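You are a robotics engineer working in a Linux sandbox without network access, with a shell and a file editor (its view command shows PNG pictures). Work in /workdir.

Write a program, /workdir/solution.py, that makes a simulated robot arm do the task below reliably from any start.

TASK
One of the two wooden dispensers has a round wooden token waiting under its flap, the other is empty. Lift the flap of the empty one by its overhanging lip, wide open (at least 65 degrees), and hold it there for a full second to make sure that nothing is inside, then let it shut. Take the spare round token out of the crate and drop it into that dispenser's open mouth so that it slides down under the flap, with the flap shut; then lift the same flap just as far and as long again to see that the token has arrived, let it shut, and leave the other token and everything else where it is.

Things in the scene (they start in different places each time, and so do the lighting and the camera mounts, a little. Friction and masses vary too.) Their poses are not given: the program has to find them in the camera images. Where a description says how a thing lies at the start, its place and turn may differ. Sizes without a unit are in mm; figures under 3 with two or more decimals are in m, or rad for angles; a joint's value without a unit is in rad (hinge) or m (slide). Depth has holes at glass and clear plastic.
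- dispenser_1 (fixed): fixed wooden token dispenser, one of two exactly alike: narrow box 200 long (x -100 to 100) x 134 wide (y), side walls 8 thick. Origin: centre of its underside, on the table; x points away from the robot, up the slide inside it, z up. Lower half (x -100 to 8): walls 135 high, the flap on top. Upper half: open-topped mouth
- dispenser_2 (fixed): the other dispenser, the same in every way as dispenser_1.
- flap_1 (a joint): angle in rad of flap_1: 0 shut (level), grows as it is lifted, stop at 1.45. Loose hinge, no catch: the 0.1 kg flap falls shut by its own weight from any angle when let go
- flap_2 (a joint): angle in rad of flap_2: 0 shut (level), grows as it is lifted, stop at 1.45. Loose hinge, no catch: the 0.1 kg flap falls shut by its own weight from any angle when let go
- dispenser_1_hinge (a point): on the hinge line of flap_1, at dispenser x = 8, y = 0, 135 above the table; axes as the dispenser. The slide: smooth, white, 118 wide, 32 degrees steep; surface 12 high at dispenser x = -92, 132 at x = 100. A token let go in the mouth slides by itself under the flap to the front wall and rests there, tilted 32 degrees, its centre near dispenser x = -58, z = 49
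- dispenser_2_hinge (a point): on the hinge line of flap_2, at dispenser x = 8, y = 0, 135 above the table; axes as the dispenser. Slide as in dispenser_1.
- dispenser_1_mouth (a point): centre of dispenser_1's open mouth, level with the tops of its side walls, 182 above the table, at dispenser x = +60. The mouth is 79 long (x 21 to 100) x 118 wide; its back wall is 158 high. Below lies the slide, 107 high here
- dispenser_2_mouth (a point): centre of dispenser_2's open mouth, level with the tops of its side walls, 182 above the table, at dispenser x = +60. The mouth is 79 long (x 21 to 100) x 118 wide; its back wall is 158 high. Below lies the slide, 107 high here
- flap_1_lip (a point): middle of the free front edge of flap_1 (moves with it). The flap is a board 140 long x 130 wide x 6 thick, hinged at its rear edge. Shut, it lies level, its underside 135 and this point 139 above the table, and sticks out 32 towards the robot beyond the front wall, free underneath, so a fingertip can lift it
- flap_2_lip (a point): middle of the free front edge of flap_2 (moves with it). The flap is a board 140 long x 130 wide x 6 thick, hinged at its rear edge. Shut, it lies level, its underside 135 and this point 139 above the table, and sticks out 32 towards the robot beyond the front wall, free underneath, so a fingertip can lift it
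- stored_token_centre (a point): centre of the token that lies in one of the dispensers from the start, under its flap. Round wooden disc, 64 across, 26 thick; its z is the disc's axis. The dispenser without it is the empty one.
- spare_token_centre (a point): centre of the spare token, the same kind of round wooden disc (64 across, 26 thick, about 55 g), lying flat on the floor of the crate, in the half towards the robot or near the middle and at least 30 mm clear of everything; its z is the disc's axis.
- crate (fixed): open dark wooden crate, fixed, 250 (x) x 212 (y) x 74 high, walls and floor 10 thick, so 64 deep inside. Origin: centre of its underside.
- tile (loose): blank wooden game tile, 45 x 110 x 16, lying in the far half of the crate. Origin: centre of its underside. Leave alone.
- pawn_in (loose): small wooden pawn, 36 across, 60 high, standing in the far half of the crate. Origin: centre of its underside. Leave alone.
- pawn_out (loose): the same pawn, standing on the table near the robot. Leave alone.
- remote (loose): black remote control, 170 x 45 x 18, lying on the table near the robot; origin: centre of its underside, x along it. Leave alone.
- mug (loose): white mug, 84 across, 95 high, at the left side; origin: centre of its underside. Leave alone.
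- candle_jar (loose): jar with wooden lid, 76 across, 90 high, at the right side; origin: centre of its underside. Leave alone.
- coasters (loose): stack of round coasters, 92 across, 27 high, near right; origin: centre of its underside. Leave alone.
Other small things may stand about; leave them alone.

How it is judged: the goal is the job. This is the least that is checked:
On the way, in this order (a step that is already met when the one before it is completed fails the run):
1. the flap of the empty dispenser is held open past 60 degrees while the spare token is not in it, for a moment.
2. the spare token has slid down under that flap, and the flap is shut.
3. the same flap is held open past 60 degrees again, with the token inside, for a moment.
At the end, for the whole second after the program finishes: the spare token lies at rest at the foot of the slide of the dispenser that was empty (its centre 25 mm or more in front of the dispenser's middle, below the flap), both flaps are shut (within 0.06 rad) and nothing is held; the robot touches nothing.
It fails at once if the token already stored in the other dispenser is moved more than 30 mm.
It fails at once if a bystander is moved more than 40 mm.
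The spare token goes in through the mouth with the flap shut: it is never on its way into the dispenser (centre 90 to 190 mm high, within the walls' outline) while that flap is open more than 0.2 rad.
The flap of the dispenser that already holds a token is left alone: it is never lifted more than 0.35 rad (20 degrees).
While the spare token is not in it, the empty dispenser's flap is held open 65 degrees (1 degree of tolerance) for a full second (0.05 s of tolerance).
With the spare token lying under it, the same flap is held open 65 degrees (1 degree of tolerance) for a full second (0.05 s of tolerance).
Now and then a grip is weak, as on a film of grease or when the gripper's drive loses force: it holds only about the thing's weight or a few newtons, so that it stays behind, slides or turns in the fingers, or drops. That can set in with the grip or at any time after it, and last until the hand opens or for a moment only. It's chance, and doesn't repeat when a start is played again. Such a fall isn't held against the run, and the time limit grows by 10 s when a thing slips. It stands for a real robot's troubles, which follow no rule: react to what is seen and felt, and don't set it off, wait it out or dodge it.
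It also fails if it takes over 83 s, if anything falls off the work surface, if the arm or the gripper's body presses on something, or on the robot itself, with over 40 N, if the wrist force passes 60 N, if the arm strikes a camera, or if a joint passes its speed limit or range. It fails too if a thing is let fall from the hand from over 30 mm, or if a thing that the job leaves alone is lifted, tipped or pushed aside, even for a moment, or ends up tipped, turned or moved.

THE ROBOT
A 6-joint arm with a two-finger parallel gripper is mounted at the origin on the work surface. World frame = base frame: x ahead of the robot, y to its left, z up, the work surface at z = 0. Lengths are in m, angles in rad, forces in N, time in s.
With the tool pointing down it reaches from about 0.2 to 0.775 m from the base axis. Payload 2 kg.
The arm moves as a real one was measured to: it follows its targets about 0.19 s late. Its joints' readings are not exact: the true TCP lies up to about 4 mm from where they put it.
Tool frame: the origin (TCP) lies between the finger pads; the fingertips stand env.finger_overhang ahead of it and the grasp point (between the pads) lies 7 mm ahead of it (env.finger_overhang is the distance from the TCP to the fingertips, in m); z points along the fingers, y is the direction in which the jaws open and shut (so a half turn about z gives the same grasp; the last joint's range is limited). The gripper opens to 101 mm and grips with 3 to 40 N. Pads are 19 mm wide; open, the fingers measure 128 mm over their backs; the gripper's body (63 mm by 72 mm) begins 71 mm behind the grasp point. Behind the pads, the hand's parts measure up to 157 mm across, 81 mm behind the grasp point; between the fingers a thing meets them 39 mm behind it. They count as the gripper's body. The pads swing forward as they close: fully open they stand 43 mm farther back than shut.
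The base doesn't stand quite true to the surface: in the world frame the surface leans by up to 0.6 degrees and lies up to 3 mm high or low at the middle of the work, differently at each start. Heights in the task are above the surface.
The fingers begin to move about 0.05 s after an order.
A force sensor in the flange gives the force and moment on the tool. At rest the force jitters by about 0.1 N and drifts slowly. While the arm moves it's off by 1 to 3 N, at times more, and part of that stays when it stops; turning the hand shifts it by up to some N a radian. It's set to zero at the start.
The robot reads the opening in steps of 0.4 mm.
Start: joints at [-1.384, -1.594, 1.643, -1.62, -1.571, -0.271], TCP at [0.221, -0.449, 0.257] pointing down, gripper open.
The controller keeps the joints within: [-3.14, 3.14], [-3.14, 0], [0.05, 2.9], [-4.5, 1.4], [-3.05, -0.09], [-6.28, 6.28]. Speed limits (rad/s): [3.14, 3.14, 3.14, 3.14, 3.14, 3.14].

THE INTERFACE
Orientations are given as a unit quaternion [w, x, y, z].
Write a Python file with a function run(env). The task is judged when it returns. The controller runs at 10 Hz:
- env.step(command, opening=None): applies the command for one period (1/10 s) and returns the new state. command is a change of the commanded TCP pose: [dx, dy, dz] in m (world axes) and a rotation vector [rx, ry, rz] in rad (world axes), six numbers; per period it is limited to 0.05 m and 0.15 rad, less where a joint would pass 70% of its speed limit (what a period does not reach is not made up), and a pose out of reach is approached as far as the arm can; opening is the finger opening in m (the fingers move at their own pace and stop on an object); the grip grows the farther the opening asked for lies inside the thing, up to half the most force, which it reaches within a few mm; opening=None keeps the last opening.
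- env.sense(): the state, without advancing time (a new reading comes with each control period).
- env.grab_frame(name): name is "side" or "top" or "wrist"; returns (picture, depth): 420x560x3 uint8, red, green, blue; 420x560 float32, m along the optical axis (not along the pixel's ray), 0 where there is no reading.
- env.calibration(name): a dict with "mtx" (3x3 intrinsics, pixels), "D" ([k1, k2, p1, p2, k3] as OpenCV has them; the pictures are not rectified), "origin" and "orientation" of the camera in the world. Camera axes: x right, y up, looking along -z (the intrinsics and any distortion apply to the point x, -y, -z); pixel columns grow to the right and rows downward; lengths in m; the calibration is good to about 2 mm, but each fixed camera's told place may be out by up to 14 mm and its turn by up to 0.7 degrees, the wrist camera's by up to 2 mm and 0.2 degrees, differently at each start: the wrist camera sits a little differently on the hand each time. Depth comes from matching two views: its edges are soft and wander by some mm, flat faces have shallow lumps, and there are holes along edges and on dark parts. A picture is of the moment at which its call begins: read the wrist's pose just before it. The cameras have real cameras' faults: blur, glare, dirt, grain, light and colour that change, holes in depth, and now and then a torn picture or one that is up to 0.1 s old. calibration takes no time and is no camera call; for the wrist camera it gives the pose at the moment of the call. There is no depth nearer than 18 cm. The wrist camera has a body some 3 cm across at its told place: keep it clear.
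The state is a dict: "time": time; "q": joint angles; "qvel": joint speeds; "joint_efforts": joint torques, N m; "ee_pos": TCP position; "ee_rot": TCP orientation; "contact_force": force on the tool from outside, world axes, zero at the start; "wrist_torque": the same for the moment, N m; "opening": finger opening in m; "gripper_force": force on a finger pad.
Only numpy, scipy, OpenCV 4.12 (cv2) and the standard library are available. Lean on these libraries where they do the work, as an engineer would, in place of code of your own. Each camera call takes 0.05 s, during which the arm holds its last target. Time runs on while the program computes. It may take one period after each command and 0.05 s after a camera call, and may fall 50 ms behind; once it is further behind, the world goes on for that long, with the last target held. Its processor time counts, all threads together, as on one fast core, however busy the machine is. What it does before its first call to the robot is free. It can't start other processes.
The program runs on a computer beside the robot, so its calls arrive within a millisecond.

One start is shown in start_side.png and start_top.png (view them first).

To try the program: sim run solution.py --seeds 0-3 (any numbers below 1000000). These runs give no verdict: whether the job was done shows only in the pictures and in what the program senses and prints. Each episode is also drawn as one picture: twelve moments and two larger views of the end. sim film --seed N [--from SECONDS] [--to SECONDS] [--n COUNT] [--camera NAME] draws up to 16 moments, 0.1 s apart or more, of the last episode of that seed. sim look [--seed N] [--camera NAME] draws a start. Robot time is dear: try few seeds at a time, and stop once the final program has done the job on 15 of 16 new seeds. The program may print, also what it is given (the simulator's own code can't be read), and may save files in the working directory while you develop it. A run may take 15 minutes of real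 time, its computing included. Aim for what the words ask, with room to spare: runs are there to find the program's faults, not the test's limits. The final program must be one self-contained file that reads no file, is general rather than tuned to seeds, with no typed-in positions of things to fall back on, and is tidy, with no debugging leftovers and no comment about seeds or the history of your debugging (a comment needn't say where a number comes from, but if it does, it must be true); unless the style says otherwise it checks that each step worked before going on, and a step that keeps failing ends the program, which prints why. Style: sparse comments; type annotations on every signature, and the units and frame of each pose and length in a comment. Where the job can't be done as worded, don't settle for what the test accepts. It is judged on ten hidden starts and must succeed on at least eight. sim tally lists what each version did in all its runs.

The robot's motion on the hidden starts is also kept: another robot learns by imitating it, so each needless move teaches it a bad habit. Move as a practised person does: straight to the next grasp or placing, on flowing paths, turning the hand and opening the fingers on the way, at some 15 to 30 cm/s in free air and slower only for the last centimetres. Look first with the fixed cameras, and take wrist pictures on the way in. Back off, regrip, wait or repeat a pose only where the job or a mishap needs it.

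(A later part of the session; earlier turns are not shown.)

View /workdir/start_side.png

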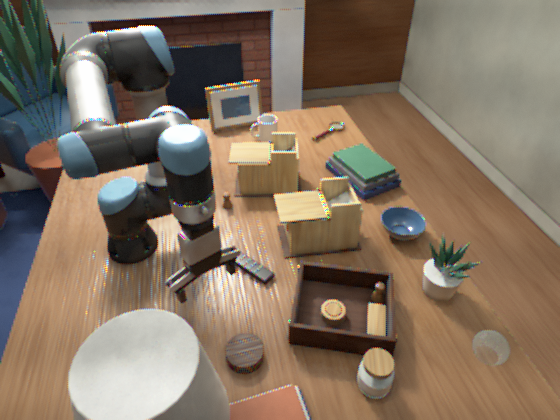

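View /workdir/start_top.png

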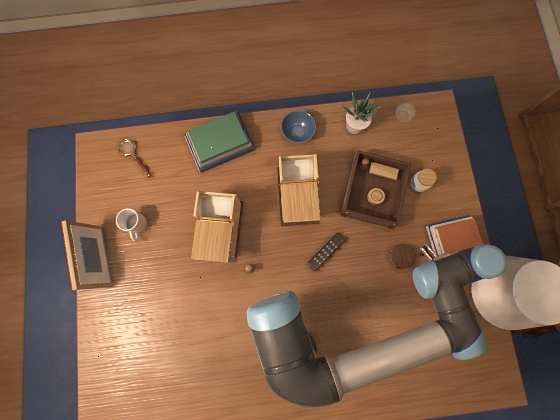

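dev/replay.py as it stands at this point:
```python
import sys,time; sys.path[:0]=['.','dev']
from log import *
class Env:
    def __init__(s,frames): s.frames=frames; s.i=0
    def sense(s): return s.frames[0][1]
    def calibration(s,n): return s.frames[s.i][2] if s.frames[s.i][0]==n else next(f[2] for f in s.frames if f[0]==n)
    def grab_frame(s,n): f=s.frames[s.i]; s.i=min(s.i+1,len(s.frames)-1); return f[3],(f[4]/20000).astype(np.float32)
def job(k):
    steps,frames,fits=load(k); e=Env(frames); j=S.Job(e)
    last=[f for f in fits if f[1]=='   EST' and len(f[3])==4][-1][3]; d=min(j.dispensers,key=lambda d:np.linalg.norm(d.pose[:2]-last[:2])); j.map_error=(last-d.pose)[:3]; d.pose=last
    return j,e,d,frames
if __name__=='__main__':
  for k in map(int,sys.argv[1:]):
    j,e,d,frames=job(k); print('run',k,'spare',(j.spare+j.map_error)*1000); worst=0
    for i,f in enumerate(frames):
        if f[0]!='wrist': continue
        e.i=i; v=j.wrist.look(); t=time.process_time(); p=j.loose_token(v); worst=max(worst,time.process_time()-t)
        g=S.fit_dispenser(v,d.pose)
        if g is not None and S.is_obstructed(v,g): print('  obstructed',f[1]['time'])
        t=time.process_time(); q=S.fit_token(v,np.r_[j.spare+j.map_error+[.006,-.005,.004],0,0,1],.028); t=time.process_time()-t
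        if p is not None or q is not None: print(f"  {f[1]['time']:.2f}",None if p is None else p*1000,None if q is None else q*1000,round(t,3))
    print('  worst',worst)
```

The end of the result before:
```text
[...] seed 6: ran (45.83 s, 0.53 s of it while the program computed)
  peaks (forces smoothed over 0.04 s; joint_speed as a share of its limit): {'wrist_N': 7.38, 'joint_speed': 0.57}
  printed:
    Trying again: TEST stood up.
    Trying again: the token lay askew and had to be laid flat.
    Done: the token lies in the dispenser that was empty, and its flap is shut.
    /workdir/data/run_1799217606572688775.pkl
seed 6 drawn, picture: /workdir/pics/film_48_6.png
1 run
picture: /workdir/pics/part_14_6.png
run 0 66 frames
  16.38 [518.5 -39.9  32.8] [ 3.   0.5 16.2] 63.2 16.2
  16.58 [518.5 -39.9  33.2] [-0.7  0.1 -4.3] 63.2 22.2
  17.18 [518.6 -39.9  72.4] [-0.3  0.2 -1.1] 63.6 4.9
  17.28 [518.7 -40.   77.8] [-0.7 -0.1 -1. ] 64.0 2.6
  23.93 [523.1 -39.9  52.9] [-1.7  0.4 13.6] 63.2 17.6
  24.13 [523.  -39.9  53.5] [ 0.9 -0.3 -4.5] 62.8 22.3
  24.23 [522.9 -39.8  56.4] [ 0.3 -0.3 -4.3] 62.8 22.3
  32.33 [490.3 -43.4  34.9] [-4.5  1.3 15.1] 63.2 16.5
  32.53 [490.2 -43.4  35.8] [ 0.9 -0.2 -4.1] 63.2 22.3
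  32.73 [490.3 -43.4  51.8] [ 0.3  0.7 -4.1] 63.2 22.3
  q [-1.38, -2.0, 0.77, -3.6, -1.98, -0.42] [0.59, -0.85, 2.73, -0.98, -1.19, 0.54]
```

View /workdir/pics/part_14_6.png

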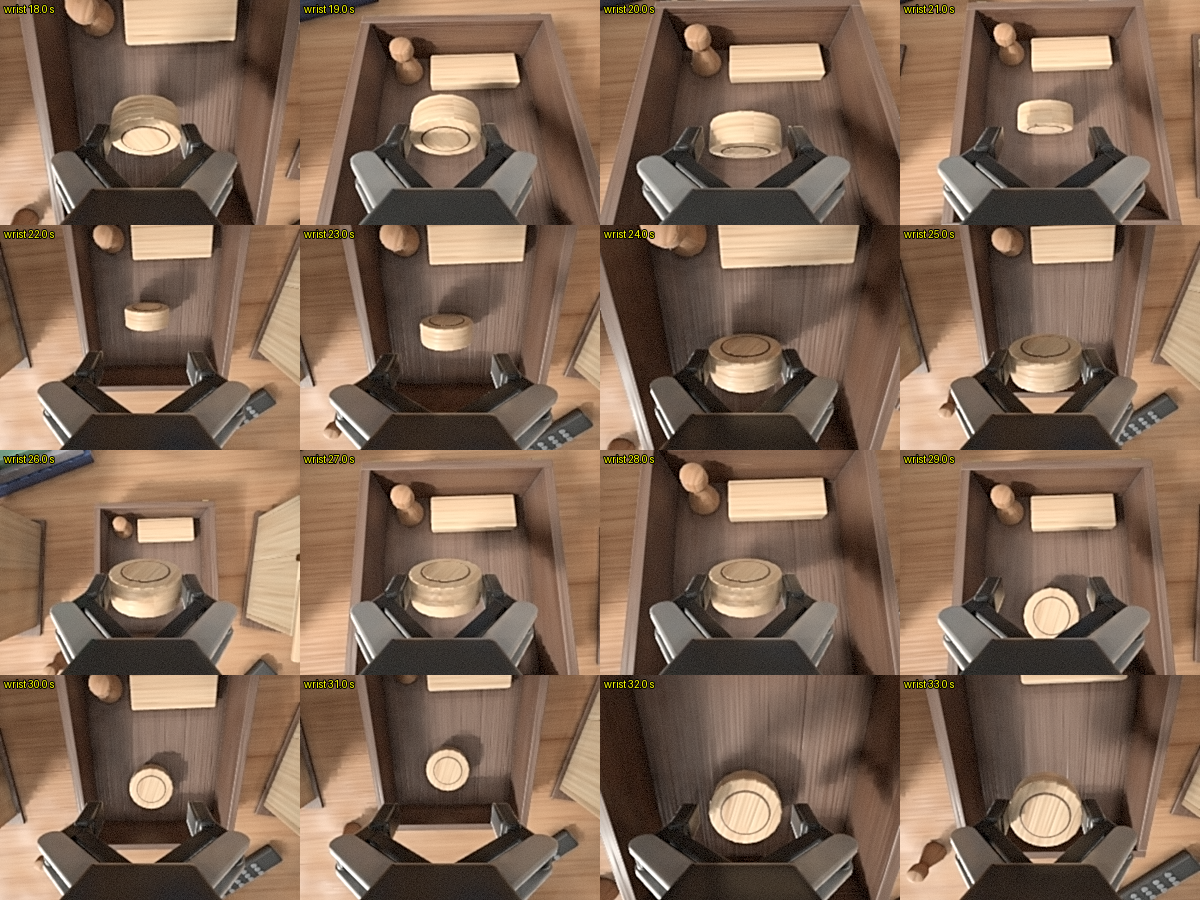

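```bash
cd /workdir; cat > dev/angle.py <<'E'
import sys,glob; sys.path[:0]=['.','dev']
from replay import *
import cv2
# flap angle from the lip's silhouette (nearer than the depth range) beside the fingers, and time spent at the top
for f in sorted(glob.glob('old/run_*'))[3:]:
    j,e,d,frames=job(f); steps=load(f)[0]; Z=S.Rotation.from_euler('z',d.pose[3]); res=[]
    for n,st,c,im,dep in frames:
        L=S.to_local(st['ee_pos'],d.pose)
        if n!='wrist' or L[2]<.24 or abs(st['opening']-.05)>.002 or not -.07<L[0]<0 or abs(L[1])>.01: continue
        A=np.radians(np.arange(55,86,.25)); sc=[]
        for a in A:
            P=np.array([S.HINGE+.14*np.array([-np.cos(a),0,np.sin(a)])+.004*np.array([np.sin(a),0,np.cos(a)])+[0,y,0] for y in (-.061,-.058,-.055,.055,.058,.061)])
            q=(Z.apply(P)+d.pose[:3]-c['origin'])@S.from_quat(c['orientation']).as_matrix()*[1,-1,-1]
            uv=cv2.projectPoints(q,np.zeros(3),np.zeros(3),c['mtx'],c['D'])[0][:,0].round().astype(int); sc.append((dep[uv[:,1],uv[:,0]]==0).mean())
        ok=np.flatnonzero(np.array(sc)>.8); run=np.split(ok,np.flatnonzero(np.diff(ok)>2)+1)[-1]
        if len(run): res.append(np.degrees(A[run].mean()))
    L=np.array([S.to_local(s[2]['ee_pos'],d.pose) for s in steps]); T=np.array([s[2]['time'] for s in steps]); op=np.array([s[2]['opening'] for s in steps])
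    top=(L[:,2]>.24)&(abs(op-.05)<.002)&(abs(L[:,1])<.01)&(L[:,0]>-.07)&(L[:,0]<0)
    if top.any():
        top&=np.linalg.norm(L-np.median(L[top],0),axis=1)<.008; i=np.flatnonzero(top); runs=np.split(i,np.flatnonzero(np.diff(i)>1)+1)
        print(f[-12:-4],'angle',np.round([min(res),np.median(res),max(res)],1),'within 8 mm of the top for',[round(T[r[-1]]-T[r[0]],2) for r in runs if len(r)>3])
E
python3 dev/angle.py | sed 's/np.float64//g'; cat solution.py; awk 'length>115' solution.py | wc -l
```

```text
99403674 angle [72.4 73.5 74. ] within 8 mm of the top for [(1.4), (1.6)]
16564884 angle [73.8 74.2 74.5] within 8 mm of the top for [(1.5), (1.4)]
57128624 angle [73.5 74.  74.1] within 8 mm of the top for [(1.4), (1.5)]
88440521 angle [72.6 73.2 73.6] within 8 mm of the top for [(1.4), (1.5)]
19329126 angle [73.  73.5 73.7] within 8 mm of the top for [(1.4), (1.5)]
43803791 angle [72.6 73.5 73.7] within 8 mm of the top for [(1.4), (1.5)]
62755610 angle [72.5 73.1 73.2] within 8 mm of the top for [(1.4), (1.4)]
58680565 angle [72.5 73.1 73.8] within 8 mm of the top for [(1.4), (1.4)]
15174331 angle [72.4 73.1 73.4] within 8 mm of the top for [(1.4), (1.4)]
94683638 angle [72.6 73.5 73.6] within 8 mm of the top for [(1.4), (1.5), (1.5)]
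80874715 angle [72.3 72.9 73.1] within 8 mm of the top for [(1.4), (1.5), (1.4), (1.4), (1.4)]
77297028 angle [72.8 73.5 73.8] within 8 mm of the top for [(1.4), (1.5)]
33678485 angle [73.  73.5 73.6] within 8 mm of the top for [(1.4), (1.5)]
06833493 angle [72.6 73.3 73.4] within 8 mm of the top for [(1.4)]
46320546 angle [72.4 72.8 73. ] within 8 mm of the top for [(1.4), (1.4)]
60922571 angle [72.4 72.8 73.1] within 8 mm of the top for [(1.4), (1.5)]
97843403 angle [72.5 73.4 74. ] within 8 mm of the top for [(1.4), (1.4)]
51076487 angle [72.6 73.4 73.4] within 8 mm of the top for [(1.4), (1.5)]
15590897 angle [72.3 73.  73.4] within 8 mm of the top for [(1.5), (1.5)]
34809737 angle [72.2 72.9 73. ] within 8 mm of the top for [(1.5), (1.5)]
57373411 angle [73.1 73.5 73.7] within 8 mm of the top for [(1.4), (1.4)]
04193158 angle [72.3 73.1 73.3] within 8 mm of the top for [(1.4), (1.4)]
93992062 angle [74.  74.4 77. ] within 8 mm of the top for [(1.5), (1.6)]
51468232 angle [73.7 74.6 74.6] within 8 mm of the top for [(1.4), (1.4)]
"""Restock the empty token dispenser, looking under its flap before and after.

Lengths are in m, angles in rad, forces in N, times in s.
World frame: the robot's base.
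Dispenser frame: origin in the middle of its underside, x up the slide, z up.
Tool frame: origin at the TCP, x towards the wrist camera, y across the jaws, z along the fingers.
A hand pose is [x, y, z, yaw, tilt] in the world frame: the TCP, the heading of tool x, and
how far the fingers swing from straight down towards that heading.
A dispenser pose is [x, y, z, yaw] and a token pose is [centre, unit axis], both in the world frame.
"""
from collections import deque
from collections.abc import Callable
from contextlib import suppress
from typing import Any, NamedTuple

import cv2
import numpy as np
from scipy.linalg import null_space
from scipy.optimize import least_squares
from scipy.spatial.transform import Rotation

Array = np.ndarray

PERIOD = 0.1  # s
TRIES = 4
FAST, BRISK, GENTLE, SLOW = 0.26, 0.17, 0.09, 0.06  # m/s
WRIST_SPEED, TURN_RATE = 0.36, 0.9  # m/s, rad/s: these keep the joints well below their limits
TOUCH, BUMP, FIRM_GRIP = 8.0, 12.0, 8.0  # N

# Token and crate, m.
TOKEN_RADIUS, TOKEN_THICKNESS = 0.032, 0.026
CRATE_HALF, CRATE_HEIGHT, CRATE_WALL = np.array([0.125, 0.106]), 0.074, 0.010

# Dispenser, m in the dispenser frame.
HINGE = np.array([0.008, 0.0, 0.135])
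FLAP_LENGTH, FLAP_TOP = 0.140, 0.142
SIDE_WALL_TOP, BACK_WALL_TOP = 0.182, 0.158
SLIDE_FOOT = np.array([-0.092, 0.0, 0.012])
SLIDE_NORMAL = np.array([-np.sin(np.radians(32)), 0.0, np.cos(np.radians(32))])
# The faces that are fitted: outward normal, a corner, the opposite corner.
FACES = np.array([
    [(0, 0, 1), (-0.132, -0.065, FLAP_TOP), (0.0, 0.065, FLAP_TOP)],
    [SLIDE_NORMAL, (0.0, -0.059, 0.0695), (0.100, 0.059, 0.132)],
    [(-1, 0, 0), (-0.132, -0.065, 0.136), (-0.132, 0.065, FLAP_TOP)],
    [(0, 1, 0), (-0.132, 0.065, 0.136), (0.0, 0.065, FLAP_TOP)],
    [(0, -1, 0), (-0.132, -0.065, 0.136), (0.0, -0.065, FLAP_TOP)],
    [(0, 1, 0), (-0.100, 0.067, 0.080), (0.100, 0.067, 0.135)],
    [(0, -1, 0), (-0.100, -0.067, 0.080), (0.100, -0.067, 0.135)],
    [(0, -1, 0), (0.013, 0.059, 0.080), (0.100, 0.059, SIDE_WALL_TOP)],
    [(0, 1, 0), (0.013, -0.059, 0.080), (0.100, -0.059, SIDE_WALL_TOP)],
    [(-1, 0, 0), (0.100, -0.059, 0.132), (0.100, 0.059, BACK_WALL_TOP)],
    [(1, 0, 0), (0.108, -0.067, 0.080), (0.108, 0.067, BACK_WALL_TOP)],
])

# Hand, m in the tool frame.
CAMERA = np.array([0.086, 0.004, -0.151])
WRIST_CENTRE = np.array([0.0, 0.0, -0.311])
PAD_HALF_WIDTH = 0.0095
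GRIP_DEPTH = 0.0155  # fingertips below the token's top: shallow, so the knuckles stay above the mouth
MOST_ASKEW = 0.2  # rad: a token tilted farther in the fingers may not fit the mouth
# Jaw openings, m.
OPEN_FLAP, OPEN_GRASP, OPEN_GRIP, OPEN_RELEASE, OPEN_LOST = 0.050, 0.080, 0.054, 0.074, 0.058

# Room for the wrist centre, m in the world frame: from the base axis, and from the shoulder.
SHOULDER = np.array([0.0, 0.0, 0.1625])
WRIST_NEAREST, WRIST_FARTHEST = 0.225, 0.880
TRAVEL_HEIGHT, CARRY_HEIGHT, LOOKOUT_HEIGHT = 0.215, 0.235, 0.320  # m, world z of the TCP

# Views down the slide, best first, then for less reach: camera x, z (m, dispenser frame), hand tilt.
PEEKS = np.linspace((0.210, 0.320, np.radians(-12)), (0.195, 0.330, np.radians(-2)), 8)
# The middle of the token's underside when it is let go, m in the dispenser frame.
RELEASE = np.array([0.0625, 0.0, 0.1315])
# (flap angle in degrees, reach of the fingertips past the lip in m). At low angles the reach only
# shrinks: fingers moving towards the hinge would lock on the lip by friction.
RAISING = [(0, 0.030), (10, 0.027), (20, 0.024), (32, 0.021), (46, 0.019), (60, 0.020), (74, 0.022)]
LOWERING = [(60, 0.022), (46, 0.022), (32, 0.020), (20, 0.017), (10, 0.014), (0, 0.010)]
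FLAP_HOLD = 1.1  # s

# The cells of the height map: x, y in m, world frame.
CELL = 0.004
GRID = np.stack(np.mgrid[0.1:0.95:CELL, -0.7:0.7:CELL], -1)


class Failure(Exception):
    """The job cannot go on."""


class Mishap(Exception):
    """A step went wrong and may be tried again."""


class Bump(Mishap):
    """The hand met something."""


class Dropped(Mishap):
    """The token is not between the fingers."""


# Geometry

def from_quat(wxyz: Array) -> Rotation:
    return Rotation.from_quat(wxyz, scalar_first=True)


def hand_rotation(yaw: float, tilt: float) -> Rotation:
    return Rotation.from_euler("ZYX", [yaw, -tilt, np.pi])


def hand_pose(point: Array, yaw: float, tilt: float, on_hand: Array | tuple) -> Array:
    """The hand pose that puts on_hand (m, tool frame) at point (m, world frame)."""
    return np.r_[point - hand_rotation(yaw, tilt).apply(on_hand), yaw, tilt]


def drawn_back(pose: Array, distance: float) -> Array:
    """The hand pose moved back along its fingers by distance (m)."""
    return hand_pose(pose[:3], *pose[3:], (0, 0, distance))


def at_height(pose: Array, z: float) -> Array:
    """The hand pose drawn back along its fingers until the TCP is at world z (m)."""
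    return drawn_back(pose, (z - pose[2]) / np.cos(pose[4]))


def wrist_centre(pose: Array) -> Array:
    """Where the arm's wrist is for a hand pose, m in the world frame."""
    return pose[:3] + hand_rotation(*pose[3:]).apply(WRIST_CENTRE)


def overreach(pose: Array) -> float:
    """How far (m) a hand pose lies beyond comfortable reach; 0 if within it."""
    return max(float(np.linalg.norm(wrist_centre(pose) - SHOULDER)) - WRIST_FARTHEST, 0.0)


def reachable(pose: Array) -> bool:
    """Whether a hand pose neither overstretches the arm nor folds it against its base."""
    return not overreach(pose) and bool(np.hypot(*wrist_centre(pose)[:2]) > WRIST_NEAREST)


def tip_reach(opening: float) -> float:
    """Tool z (m) of the fingertips: they ride on 55 mm links and draw back as the jaws open."""
    return float(np.sqrt(0.055**2 - (opening / 2 + 0.0034) ** 2) - 0.033)


def token_in_hand(below_top: float) -> tuple[float, float, float]:
    """The point of the held token's axis that lies below_top (m) under its top, m in the tool frame."""
    return 0.0, 0.0, tip_reach(2 * TOKEN_RADIUS) - GRIP_DEPTH + below_top


def to_local(points: Array, pose: Array) -> Array:
    """World points (m) in the frame whose world pose is [x, y, z, yaw]."""
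    return (points - pose[:3]) @ Rotation.from_euler("z", pose[3]).as_matrix()


def box_distance(points: Array, low: Array, high: Array) -> Array:
    return np.linalg.norm(points - np.clip(points, low, high), axis=-1)


# Cameras

class View(NamedTuple):
    """A depth picture as per-pixel points (m) and normals in the world frame."""

    points: Array
    normals: Array
    valid: Array
    solid: Array  # valid, and not a stray reading on a depth edge


class Camera:
    def __init__(self, env: Any, name: str, stride: int) -> None:
        self.env, self.name, self.stride = env, name, stride
        lens = env.calibration(name)
        pixels = np.stack(np.meshgrid(np.arange(0.0, 560, stride), np.arange(0.0, 420, stride)), -1)
        xy = cv2.undistortPoints(pixels.reshape(-1, 1, 2), lens["mtx"], lens["D"]).reshape(pixels.shape)
        self.rays = np.dstack([xy[..., 0], -xy[..., 1], -np.ones(xy.shape[:2])]).astype(np.float32)

    def look(self) -> View:
        mount = self.env.calibration(self.name)
        raw = self.env.grab_frame(self.name)[1]
        depth = np.ascontiguousarray(cv2.medianBlur(raw, 3)[::self.stride, ::self.stride])
        to_world = np.c_[from_quat(mount["orientation"]).as_matrix(), mount["origin"]]
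        points = cv2.transform(self.rays * depth[..., None], to_world)
        normals = np.cross(cv2.Sobel(points, -1, 0, 1, ksize=5), cv2.Sobel(points, -1, 1, 0, ksize=5))
        normals /= np.linalg.norm(normals, axis=-1, keepdims=True) + 1e-12
        step = cv2.morphologyEx(depth, cv2.MORPH_GRADIENT, np.ones((3, 3)))
        return View(points, normals, depth > 0, (depth > 0) & (step < 0.06 * depth))


def grow(mask: Array, size: int) -> Array:
    return cv2.dilate(mask.astype(np.uint8), np.ones((size, size), np.uint8)) > 0


def outline(view: View, rise: Array, region: Array) -> tuple[Array, Array]:
    """World points (m) and outward directions where a flat face ends in a drop, within a pixel region.

    rise is each pixel's height (m) above the plane of the face.
    """
    face = view.valid & region & (np.abs(rise) < 0.004)
    edge = face & grow(~face, 3) & grow(view.valid & (rise < -0.015), 5)
    weight = face.astype(np.float32)
    inner = cv2.blur(view.points * weight[..., None], (9, 9))[edge] / cv2.blur(weight, (9, 9))[edge, None]
    outward = view.points[edge] - inner
    outward /= np.linalg.norm(outward, axis=1, keepdims=True) + 1e-9
    # Depth stops about a millimetre short of an edge.
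    return view.points[edge] + 0.001 * outward, outward


# The scene from above

def cells_of(points: Array) -> tuple[Array, Array]:
    """GRID indices of world points (m); those outside it go to its border."""
    cells = np.clip(np.round((points[..., :2] - GRID[0, 0]) / CELL), 0, np.array(GRID.shape[:2]) - 1)
    return cells[..., 0].astype(int), cells[..., 1].astype(int)


def survey(top: Camera) -> Array:
    """Heights (m) above the table in each cell of GRID; -1 where the camera sees nothing."""
    maps = []
    for _ in range(3):
        view = top.look()
        points = view.points[view.valid]
        heights = np.full(GRID.shape[:2], -1.0, np.float32)
        np.maximum.at(heights, cells_of(points), points[:, 2])
        maps.append(np.where(heights > -1, heights, cv2.dilate(heights, np.ones((3, 3)))))
    heights = np.median(maps, axis=0)
    basis = np.dstack([GRID, np.ones(heights.shape)])
    table = np.median(heights[np.abs(heights) < 0.05])
    for band in (0.02, 0.01, 0.006):
        bare = np.abs(heights - table) < band
        table = basis @ np.linalg.lstsq(basis[bare], heights[bare], rcond=None)[0]
    return np.where(heights > -0.1, np.maximum(heights - table, 0), -1).astype(np.float32)


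def match_rectangle(mask: Array, half: Array, band: float, margin: float) -> tuple[Array, Array]:
    """Per cell, the best score (up to 1) and its world yaw for a rectangle of half sizes half (m).

    The mask should be set in a band (m) inside the outline, and clear for a margin (m) beside that.
    """
    offsets = np.dstack([*np.mgrid[-48:49, -48:49] * CELL, np.zeros((97, 97))])
    yaws = np.radians(np.arange(-75, 76, 3))
    scores = []
    for yaw in yaws:
        depth = (half - np.abs(to_local(offsets, np.array([0, 0, 0, yaw]))[..., :2])).min(-1)
        inside = (depth > 0) & (depth < band)
        beside = (depth > -margin) & (depth < band + margin) & ~inside
        kernel = (inside / inside.sum() - beside / beside.sum()).astype(np.float32)
        scores.append(cv2.filter2D(mask.astype(np.float32), -1, kernel, borderType=cv2.BORDER_CONSTANT))
    return np.max(scores, axis=0), yaws[np.argmax(scores, axis=0)]


def match_token(relief: Array) -> Array:
    """Per cell, how far a token-sized disc of the relief stands above the ring round it."""
    radius = np.hypot(*np.mgrid[-13:14, -13:14]) * CELL
    disc, ring = radius < TOKEN_RADIUS, (radius > TOKEN_RADIUS) & (radius < 1.5 * TOKEN_RADIUS)
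    return cv2.filter2D(relief.astype(np.float32), -1, disc / disc.sum() - ring / ring.sum())


def best_cell(score: Array) -> tuple[int, ...]:
    return np.unravel_index(np.argmax(score), score.shape)


def find_dispensers(heights: Array) -> list[Array]:
    """Both dispensers' poses, from right to left."""
    score, yaws = match_rectangle((heights > 0.08) & (heights < 0.21), np.array([0.122, 0.070]), 0.1, 0.016)
    poses = []
    for _ in range(2):
        cell = best_cell(score)
        if score[cell] < 0.55:
            raise Failure("the top camera does not show two dispensers")
        yaw = yaws[cell]
        # The lip puts the middle of the outline 12 mm in front of the origin.
        poses.append(np.r_[GRID[cell] + 0.012 * np.array([np.cos(yaw), np.sin(yaw)]), 0.0, yaw])
        score[np.linalg.norm(GRID - GRID[cell], axis=-1) < 0.12] = 0
    return sorted(poses, key=lambda pose: pose[1])


def find_spare_token(heights: Array) -> Array:
    """The centre of the token in the crate, m in the world frame."""
    score, yaws = match_rectangle((heights > 0.045) & (heights < 0.095), CRATE_HALF + 0.002, 0.014, 0.02)
    crate = best_cell(score)
    in_crate = to_local(np.dstack([GRID, heights]), np.r_[GRID[crate], 0.0, yaws[crate]])
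    inside = (np.abs(in_crate[..., :2]) < CRATE_HALF - CRATE_WALL - TOKEN_RADIUS).all(-1)
    rise = match_token(np.clip(heights, CRATE_WALL, CRATE_WALL + TOKEN_THICKNESS + 0.004)) * inside
    if score[crate] < 0.3 or rise.max() < 0.4 * TOKEN_THICKNESS:
        raise Failure("the top camera does not show a crate with a token in it")
    return np.r_[GRID[best_cell(rise)], CRATE_WALL + TOKEN_THICKNESS / 2]


def still_scene(heights: Array, token: Array, dispensers: list[Array]) -> Array:
    """The height map less the token (m, world frame), and with thin walls, which read low, at full height."""
    from_token = np.linalg.norm(GRID - token[:2], axis=-1)
    heights = np.where(from_token < TOKEN_RADIUS + 0.014, CRATE_WALL, heights)
< truncated lines 318-703 >
...ers closed on nothing")
                if self.state["gripper_force"] > FIRM_GRIP and self.state["opening"] < 2 * TOKEN_RADIUS + 0.003:
                    self.holding = True
                    return
            print("The grip feels weak; gripping again.")
            for _ in range(3):
                self.step(opening=OPEN_GRASP)
        raise Mishap("the grip stays weak")

    def let_go(self) -> None:
        self.holding = False
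        self.step(opening=OPEN_RELEASE)


# The job

class Job:
    def __init__(self, env: Any) -> None:
        self.arm = Arm(env)
        self.top, self.wrist = Camera(env, "top", 1), Camera(env, "wrist", 2)
        self.last_picture = -np.inf  # s
        heights = survey(self.top)
        poses = find_dispensers(heights)
        self.dispensers = [Dispenser(pose) for pose in poses]
        self.spare = find_spare_token(heights)  # m, world frame as the top camera has it
        self.heights = still_scene(heights, self.spare, poses)
        self.background = cv2.dilate(cv2.medianBlur(self.heights, 3), np.ones((5, 5)))
        self.map_error = np.zeros(3)  # m, world frame: the wrist camera's places less the top camera's

    def glance(self, at: Array, within: float) -> View | None:
        """A wrist picture, if one is due and the TCP is horizontally within (m) of the world point at."""
        now, distance = self.arm.state["time"], np.hypot(*(self.arm.state["ee_pos"] - at[:3])[:2])
        if now - self.last_picture < 1.8 * PERIOD or distance > within:
            return None
        self.last_picture = now
        return self.wrist.look()

    def measure(self, dispenser: Dispenser, view: View | None) -> Array | None:
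        """Refine the dispenser from a view; returns the pose that this view alone gives."""
        fit = fit_dispenser(view, dispenser.pose) if view else None
        if fit is not None:
            dispenser.add(fit, self.arm.lag(fit[:3] + [0, 0, FLAP_TOP]))
            dispenser.seen_shut |= flap_is_shut(view, fit)
            self.map_error = (dispenser.pose - dispenser.mapped)[:3]
        return fit

    def track(self, dispenser: Dispenser) -> None:
        self.measure(dispenser, self.glance(dispenser.pose, 0.22))

    def loose_token(self, view: View) -> Array | None:
        """The pose of the spare token, if the view shows it."""
        mapped = view.points - self.map_error
        new = mapped[..., 2] > np.maximum(self.background[cells_of(mapped)], 0) + 0.010
        token = spot_token(view, new & view.solid & (view.normals[..., 2] > 0.5))
        if token is None:
            return None
        # Other things are round too, but they stood there from the start.
        centre = token[:3] - self.map_error
        before = np.median(self.heights[np.linalg.norm(GRID - centre[:2], axis=-1) < 0.02])
        return token if before < centre[2] else None

    def peek(self, dispenser: Dispenser) -> bool | None:
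        """Look down the slide through the mouth: whether a token is there, None if that can't be seen."""
        verdicts: list[bool | None] = [None]

        def judge(view: View | None) -> None:
            fit = self.measure(dispenser, view)
            if fit is not None:
                verdicts.append(holds_token(view, fit))

        self.arm.follow(lambda: [
            Waypoint(dispenser.peek_pose(), FAST, 0.8, watch=lambda: judge(self.glance(dispenser.pose, 0.22)))])
        self.arm.settle(0.005)
        for _ in range(2 * TRIES):
            judge(self.wrist.look())
            if verdicts[-1] is not None and verdicts[-1] == verdicts[-2]:
                return verdicts[-1]
        return None

    def find_empty(self) -> Dispenser:
        order = sorted(self.dispensers, key=lambda dispenser: overreach(dispenser.peek_pose()))
        for dispenser, other in (order, order[::-1]):
            full = self.peek(dispenser)
            if not other.fits:
                other.pose[:3] += self.map_error
            if full is not None:
                return other if full else dispenser
        raise Failure("cannot see down either slide to tell which dispenser is empty")

    def look_under_flap(self, flap: FlapMoves, lead: Route, watch: Callable[[], None]) -> bool:
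        """Lift the flap, hold it open and tell whether a token is inside. The flap is left up."""
        for _ in range(TRIES):
            try:
                self.arm.follow(lambda: lead() + flap.raising(watch))
                flap.dispenser.seen_shut = False
                if not self.arm.settle(0.006):
                    raise Mishap("the hand stopped short with the flap")
                until = self.arm.state["time"] + FLAP_HOLD
                verdicts = []
                while self.arm.state["time"] < until:
                    self.arm.step()
                    if len(verdicts) < 4:
                        verdicts.append(holds_token(self.wrist.look(), flap.dispenser.pose))
                # The slide's foot shows only while the flap rests on the fingers.
                if verdicts.count(True) == verdicts.count(False):
                    raise Mishap("the flap did not come up")
                return verdicts.count(True) > verdicts.count(False)
            except Dropped:
                raise
            except Mishap as mishap:
                print(f"Lifting the flap again: {mishap}.")
                self.arm.withdraw(0.05)
                lead = list
        raise Failure("the flap could not be lifted")

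    def pick(self, token: Estimate, yaw: float, tilt: float, lead: Route, height: float) -> None:
        """Take the token with the hand at yaw and tilt, coming in from world z = height (m)."""
        slack = 0.006 if token.fits else 0.028

        def track() -> None:
            view = self.glance(token.pose, 0.15)
            fit = fit_token(view, token.pose, slack) if view else None
            if fit is not None:
                token.add(fit, self.arm.lag(fit[:3]))

        def route() -> list[Waypoint]:
            grasp = grasp_pose(token.pose, yaw, tilt)
            return lead() + [
                Waypoint(at_height(grasp, max(height, grasp[2] + 0.04)), FAST, 0.7, OPEN_GRASP, track),
                Waypoint(drawn_back(grasp, 0.03), 0.2, 0.4, OPEN_GRASP, track),
                Waypoint(grasp, GENTLE, watch=token.confirm)]

        self.arm.follow(route)
        if not self.arm.settle(0.004):
            raise Mishap("the hand stopped short of the token")
        self.arm.grip()

    def deliver(self, dispenser: Dispenser) -> None:
        """Carry the token into the mouth and let it go just above the slide."""
        lifted = at_height(self.arm.target, CARRY_HEIGHT)

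        def confirm() -> None:
            dispenser.confirm()
            if not dispenser.seen_shut:
                raise Mishap("the flap has not been seen shut")

        def route() -> list[Waypoint]:
            release = dispenser.release_pose()
            return [
                Waypoint(lifted, FAST, 0.8, guard=3 * BUMP),
                Waypoint(at_height(release, CARRY_HEIGHT), FAST, 0.6, watch=lambda: self.track(dispenser)),
                Waypoint(drawn_back(release, 0.03), BRISK, watch=lambda: self.track(dispenser)),
                Waypoint(release, SLOW, watch=confirm, guard=TOUCH)]

        try:
            self.arm.follow(route)
            if not self.arm.settle(0.002):
                raise Mishap("the hand stopped short of the slide")
        except (Bump, Dropped) as mishap:
            # A token that hangs low meets the slide early, and one that slips here falls in.
            if np.linalg.norm((self.arm.pose() - dispenser.release_pose())[:3]) > 0.022:
                raise
            print(f"Letting go in the mouth: {mishap}.")
        self.arm.let_go()

    def put_back(self, home: Array, askew: float = 0.0) -> None:
        """Set the token, which is tilted by askew in the fingers, down in the crate so that it ends up flat.

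        home is the hand pose that first took it.
        """
        # An upright token may be tipped either way: take the way that raises the camera.
        askew -= np.pi * (askew > 1.4)
        tilt = np.clip(np.clip(askew, -1.0, 1.0) - askew, -0.45, 0.6)
        slope = askew + tilt
        extra = TOKEN_RADIUS * abs(np.sin(slope)) + TOKEN_THICKNESS / 2 * (abs(np.cos(slope)) - 1) + 0.003
        down = np.r_[home[:2], home[2] + extra, home[3], tilt]
        lifted = at_height(self.arm.target, CARRY_HEIGHT + 0.015)
        self.arm.follow(lambda: [Waypoint(lifted, BRISK, 0.5, guard=3 * BUMP),
                                 Waypoint(np.r_[down[:2], lifted[2], down[3:]], FAST, 0.5),
                                 Waypoint(down + [0, 0, 0.025, 0, 0], BRISK)])
        with suppress(Bump):
            self.arm.follow(lambda: [Waypoint(down, SLOW / 2, guard=TOUCH)])
        self.arm.let_go()
        clear = self.arm.target + [0, 0, 0.06, 0, 0]
        self.arm.follow(lambda: [Waypoint(clear, BRISK, guard=3 * BUMP), Waypoint(at_height(home, 0.16), BRISK)])

    def watch_token(self) -> tuple[Estimate, View] | None:
        """The token once it lies still in the wrist camera's sight, and the view of it."""
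        self.arm.settle(0.002)
        last, misses = None, 0
        for _ in range(30):
            view = self.wrist.look()
            pose = self.loose_token(view)
            if pose is not None and last is not None and np.linalg.norm((pose - last)[:3]) < 0.0015:
                token = Estimate(pose)
                for fit in (last, pose):
                    token.add(np.r_[fit[:3], pose[3:]], np.zeros(3))
                return token, view
            last, misses = pose, misses + (pose is None)
            if misses > 2:
                break
            self.arm.step()
        return None

    def search(self) -> tuple[Estimate, View] | None:
        """Look for the token from higher up and farther back, then with the top camera."""
        here = self.arm.target
        lookout = np.r_[here[:2] * (1 - 0.1 / np.hypot(*here[:2])), LOOKOUT_HEIGHT, here[3], 0.0]
        self.arm.follow(lambda: [Waypoint(at_height(here, max(here[2], TRAVEL_HEIGHT)), FAST, 0.5),
                                 Waypoint(lookout, FAST, 0.5, OPEN_GRASP)])
        if found := self.watch_token():
            return found
        place = find_stray_token(survey(self.top), self.background)
        if place is None:
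            return None
        above = np.r_[(place + self.map_error)[:2], CARRY_HEIGHT, np.arctan2(place[1], place[0]), 0.0]
        if not reachable(above):
            raise Failure("the token has rolled out of reach")
        self.arm.follow(lambda: [Waypoint(above, FAST, 0.6)])
        return self.watch_token()

    def obstacles(self, token: Array, view: View | None) -> Array:
        """World points (m) round the token: from the view where it shows any, else from the height map."""
        seen = view.points[view.solid] if view else np.empty((0, 3))
        hidden = np.ones(self.heights.shape, bool)
        hidden[cells_of(seen - self.map_error)] = False
        points = np.vstack([seen[::3], np.dstack([GRID, self.heights])[hidden] + self.map_error])
        points = points[np.linalg.norm(points[:, :2] - token[:2], axis=1) < 0.2]
        return points[(token_distance(token, points) > 0.005) & (points[:, 2] > token[2] - 0.005)]

    def recover(self, dispenser: Dispenser, home: Array) -> None:
        """Find the token and take it again, unless it may have fallen into the dispenser."""
        if self.arm.holding:
            self.put_back(home)
        from_mouth = np.hypot(*(self.arm.target - dispenser.release_pose())[:2])
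        found = self.watch_token() or (from_mouth > 0.03 and self.search())
        if not found:
            if from_mouth > 0.15:
                raise Failure("the token is nowhere to be seen")
            return
        token, view = found
        here = self.arm.target
        yaw, tilt = choose_grasp(token.pose, self.obstacles(token.pose, view), np.clip(here[3], -0.8, 0.8))
        overhead = np.abs(here - grasp_pose(token.pose, yaw, tilt))[[0, 1, 3, 4]] < [0.015, 0.015, 0.3, 0.1]
        height = here[2] if overhead.all() else TRAVEL_HEIGHT
        rise = [Waypoint(at_height(here, height), FAST, 0.5)] if here[2] < height else []
        self.pick(token, yaw, tilt, lambda: rise, height)
        askew = token_tilt(token.pose, yaw) - tilt
        if abs(askew) > MOST_ASKEW:
            self.put_back(home, askew)
            raise Mishap("the token lay askew and had to be laid flat")

    def check_arrival(self, flap: FlapMoves) -> None:
        """Go from the mouth to the lip, see the token under the flap and shut it."""
        def watch() -> None:
            view = self.glance(flap.dispenser.pose, 0.22)
            fit = self.measure(flap.dispenser, view)
            if fit is not None and is_obstructed(view, fit):
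                raise Dropped("the token has not gone down the slide")

        clear = at_height(self.arm.target, max(self.arm.target[2], TRAVEL_HEIGHT))
        arrived = self.look_under_flap(flap, lambda: [Waypoint(clear, BRISK, 0.5, guard=3 * BUMP)], watch)
        self.arm.follow(lambda: flap.lowering() + [Waypoint(flap.standoff(0.18), BRISK, 0.4)])
        self.arm.settle(0.002)
        if not arrived:
            raise Dropped("the token is not under the flap")

    def run(self) -> None:
        dispenser = self.find_empty()
        flap = FlapMoves(dispenser)

        def leave_flap() -> list[Waypoint]:
            return flap.lowering() + [Waypoint(flap.standoff(), FAST, 0.6, watch=lambda: self.track(dispenser))]

        if self.look_under_flap(flap, list, lambda: self.track(dispenser)):
            self.arm.follow(leave_flap)
            raise Failure("the dispenser that looked empty holds a token")

        token = Estimate(np.r_[self.spare + self.map_error, 0.0, 0.0, 1.0])
        yaw, tilt = choose_grasp(token.pose, self.obstacles(token.pose, None), dispenser.pose[3])
        for attempt in range(TRIES + 1):
            try:
                if attempt == 0:
                    self.pick(token, yaw, tilt, leave_flap, TRAVEL_HEIGHT)
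                else:
                    self.recover(dispenser, grasp_pose(token.pose, yaw, tilt))
                if self.arm.holding:
                    self.deliver(dispenser)
                self.check_arrival(flap)
                break
            except Mishap as mishap:
                print(f"Trying again: {mishap}.")
        else:
            raise Failure("the token could not be brought into the dispenser")

        if not any(flap_is_shut(self.wrist.look(), dispenser.pose) for _ in range(TRIES)):
            raise Failure("the flap has not shut")
        print("Done: the token lies in the dispenser that was empty, and its flap is shut.")


def run(env: Any) -> None:
    try:
        Job(env).run()
    except (Failure, Mishap) as reason:
        print(f"Stopped: {reason}.")
0
```

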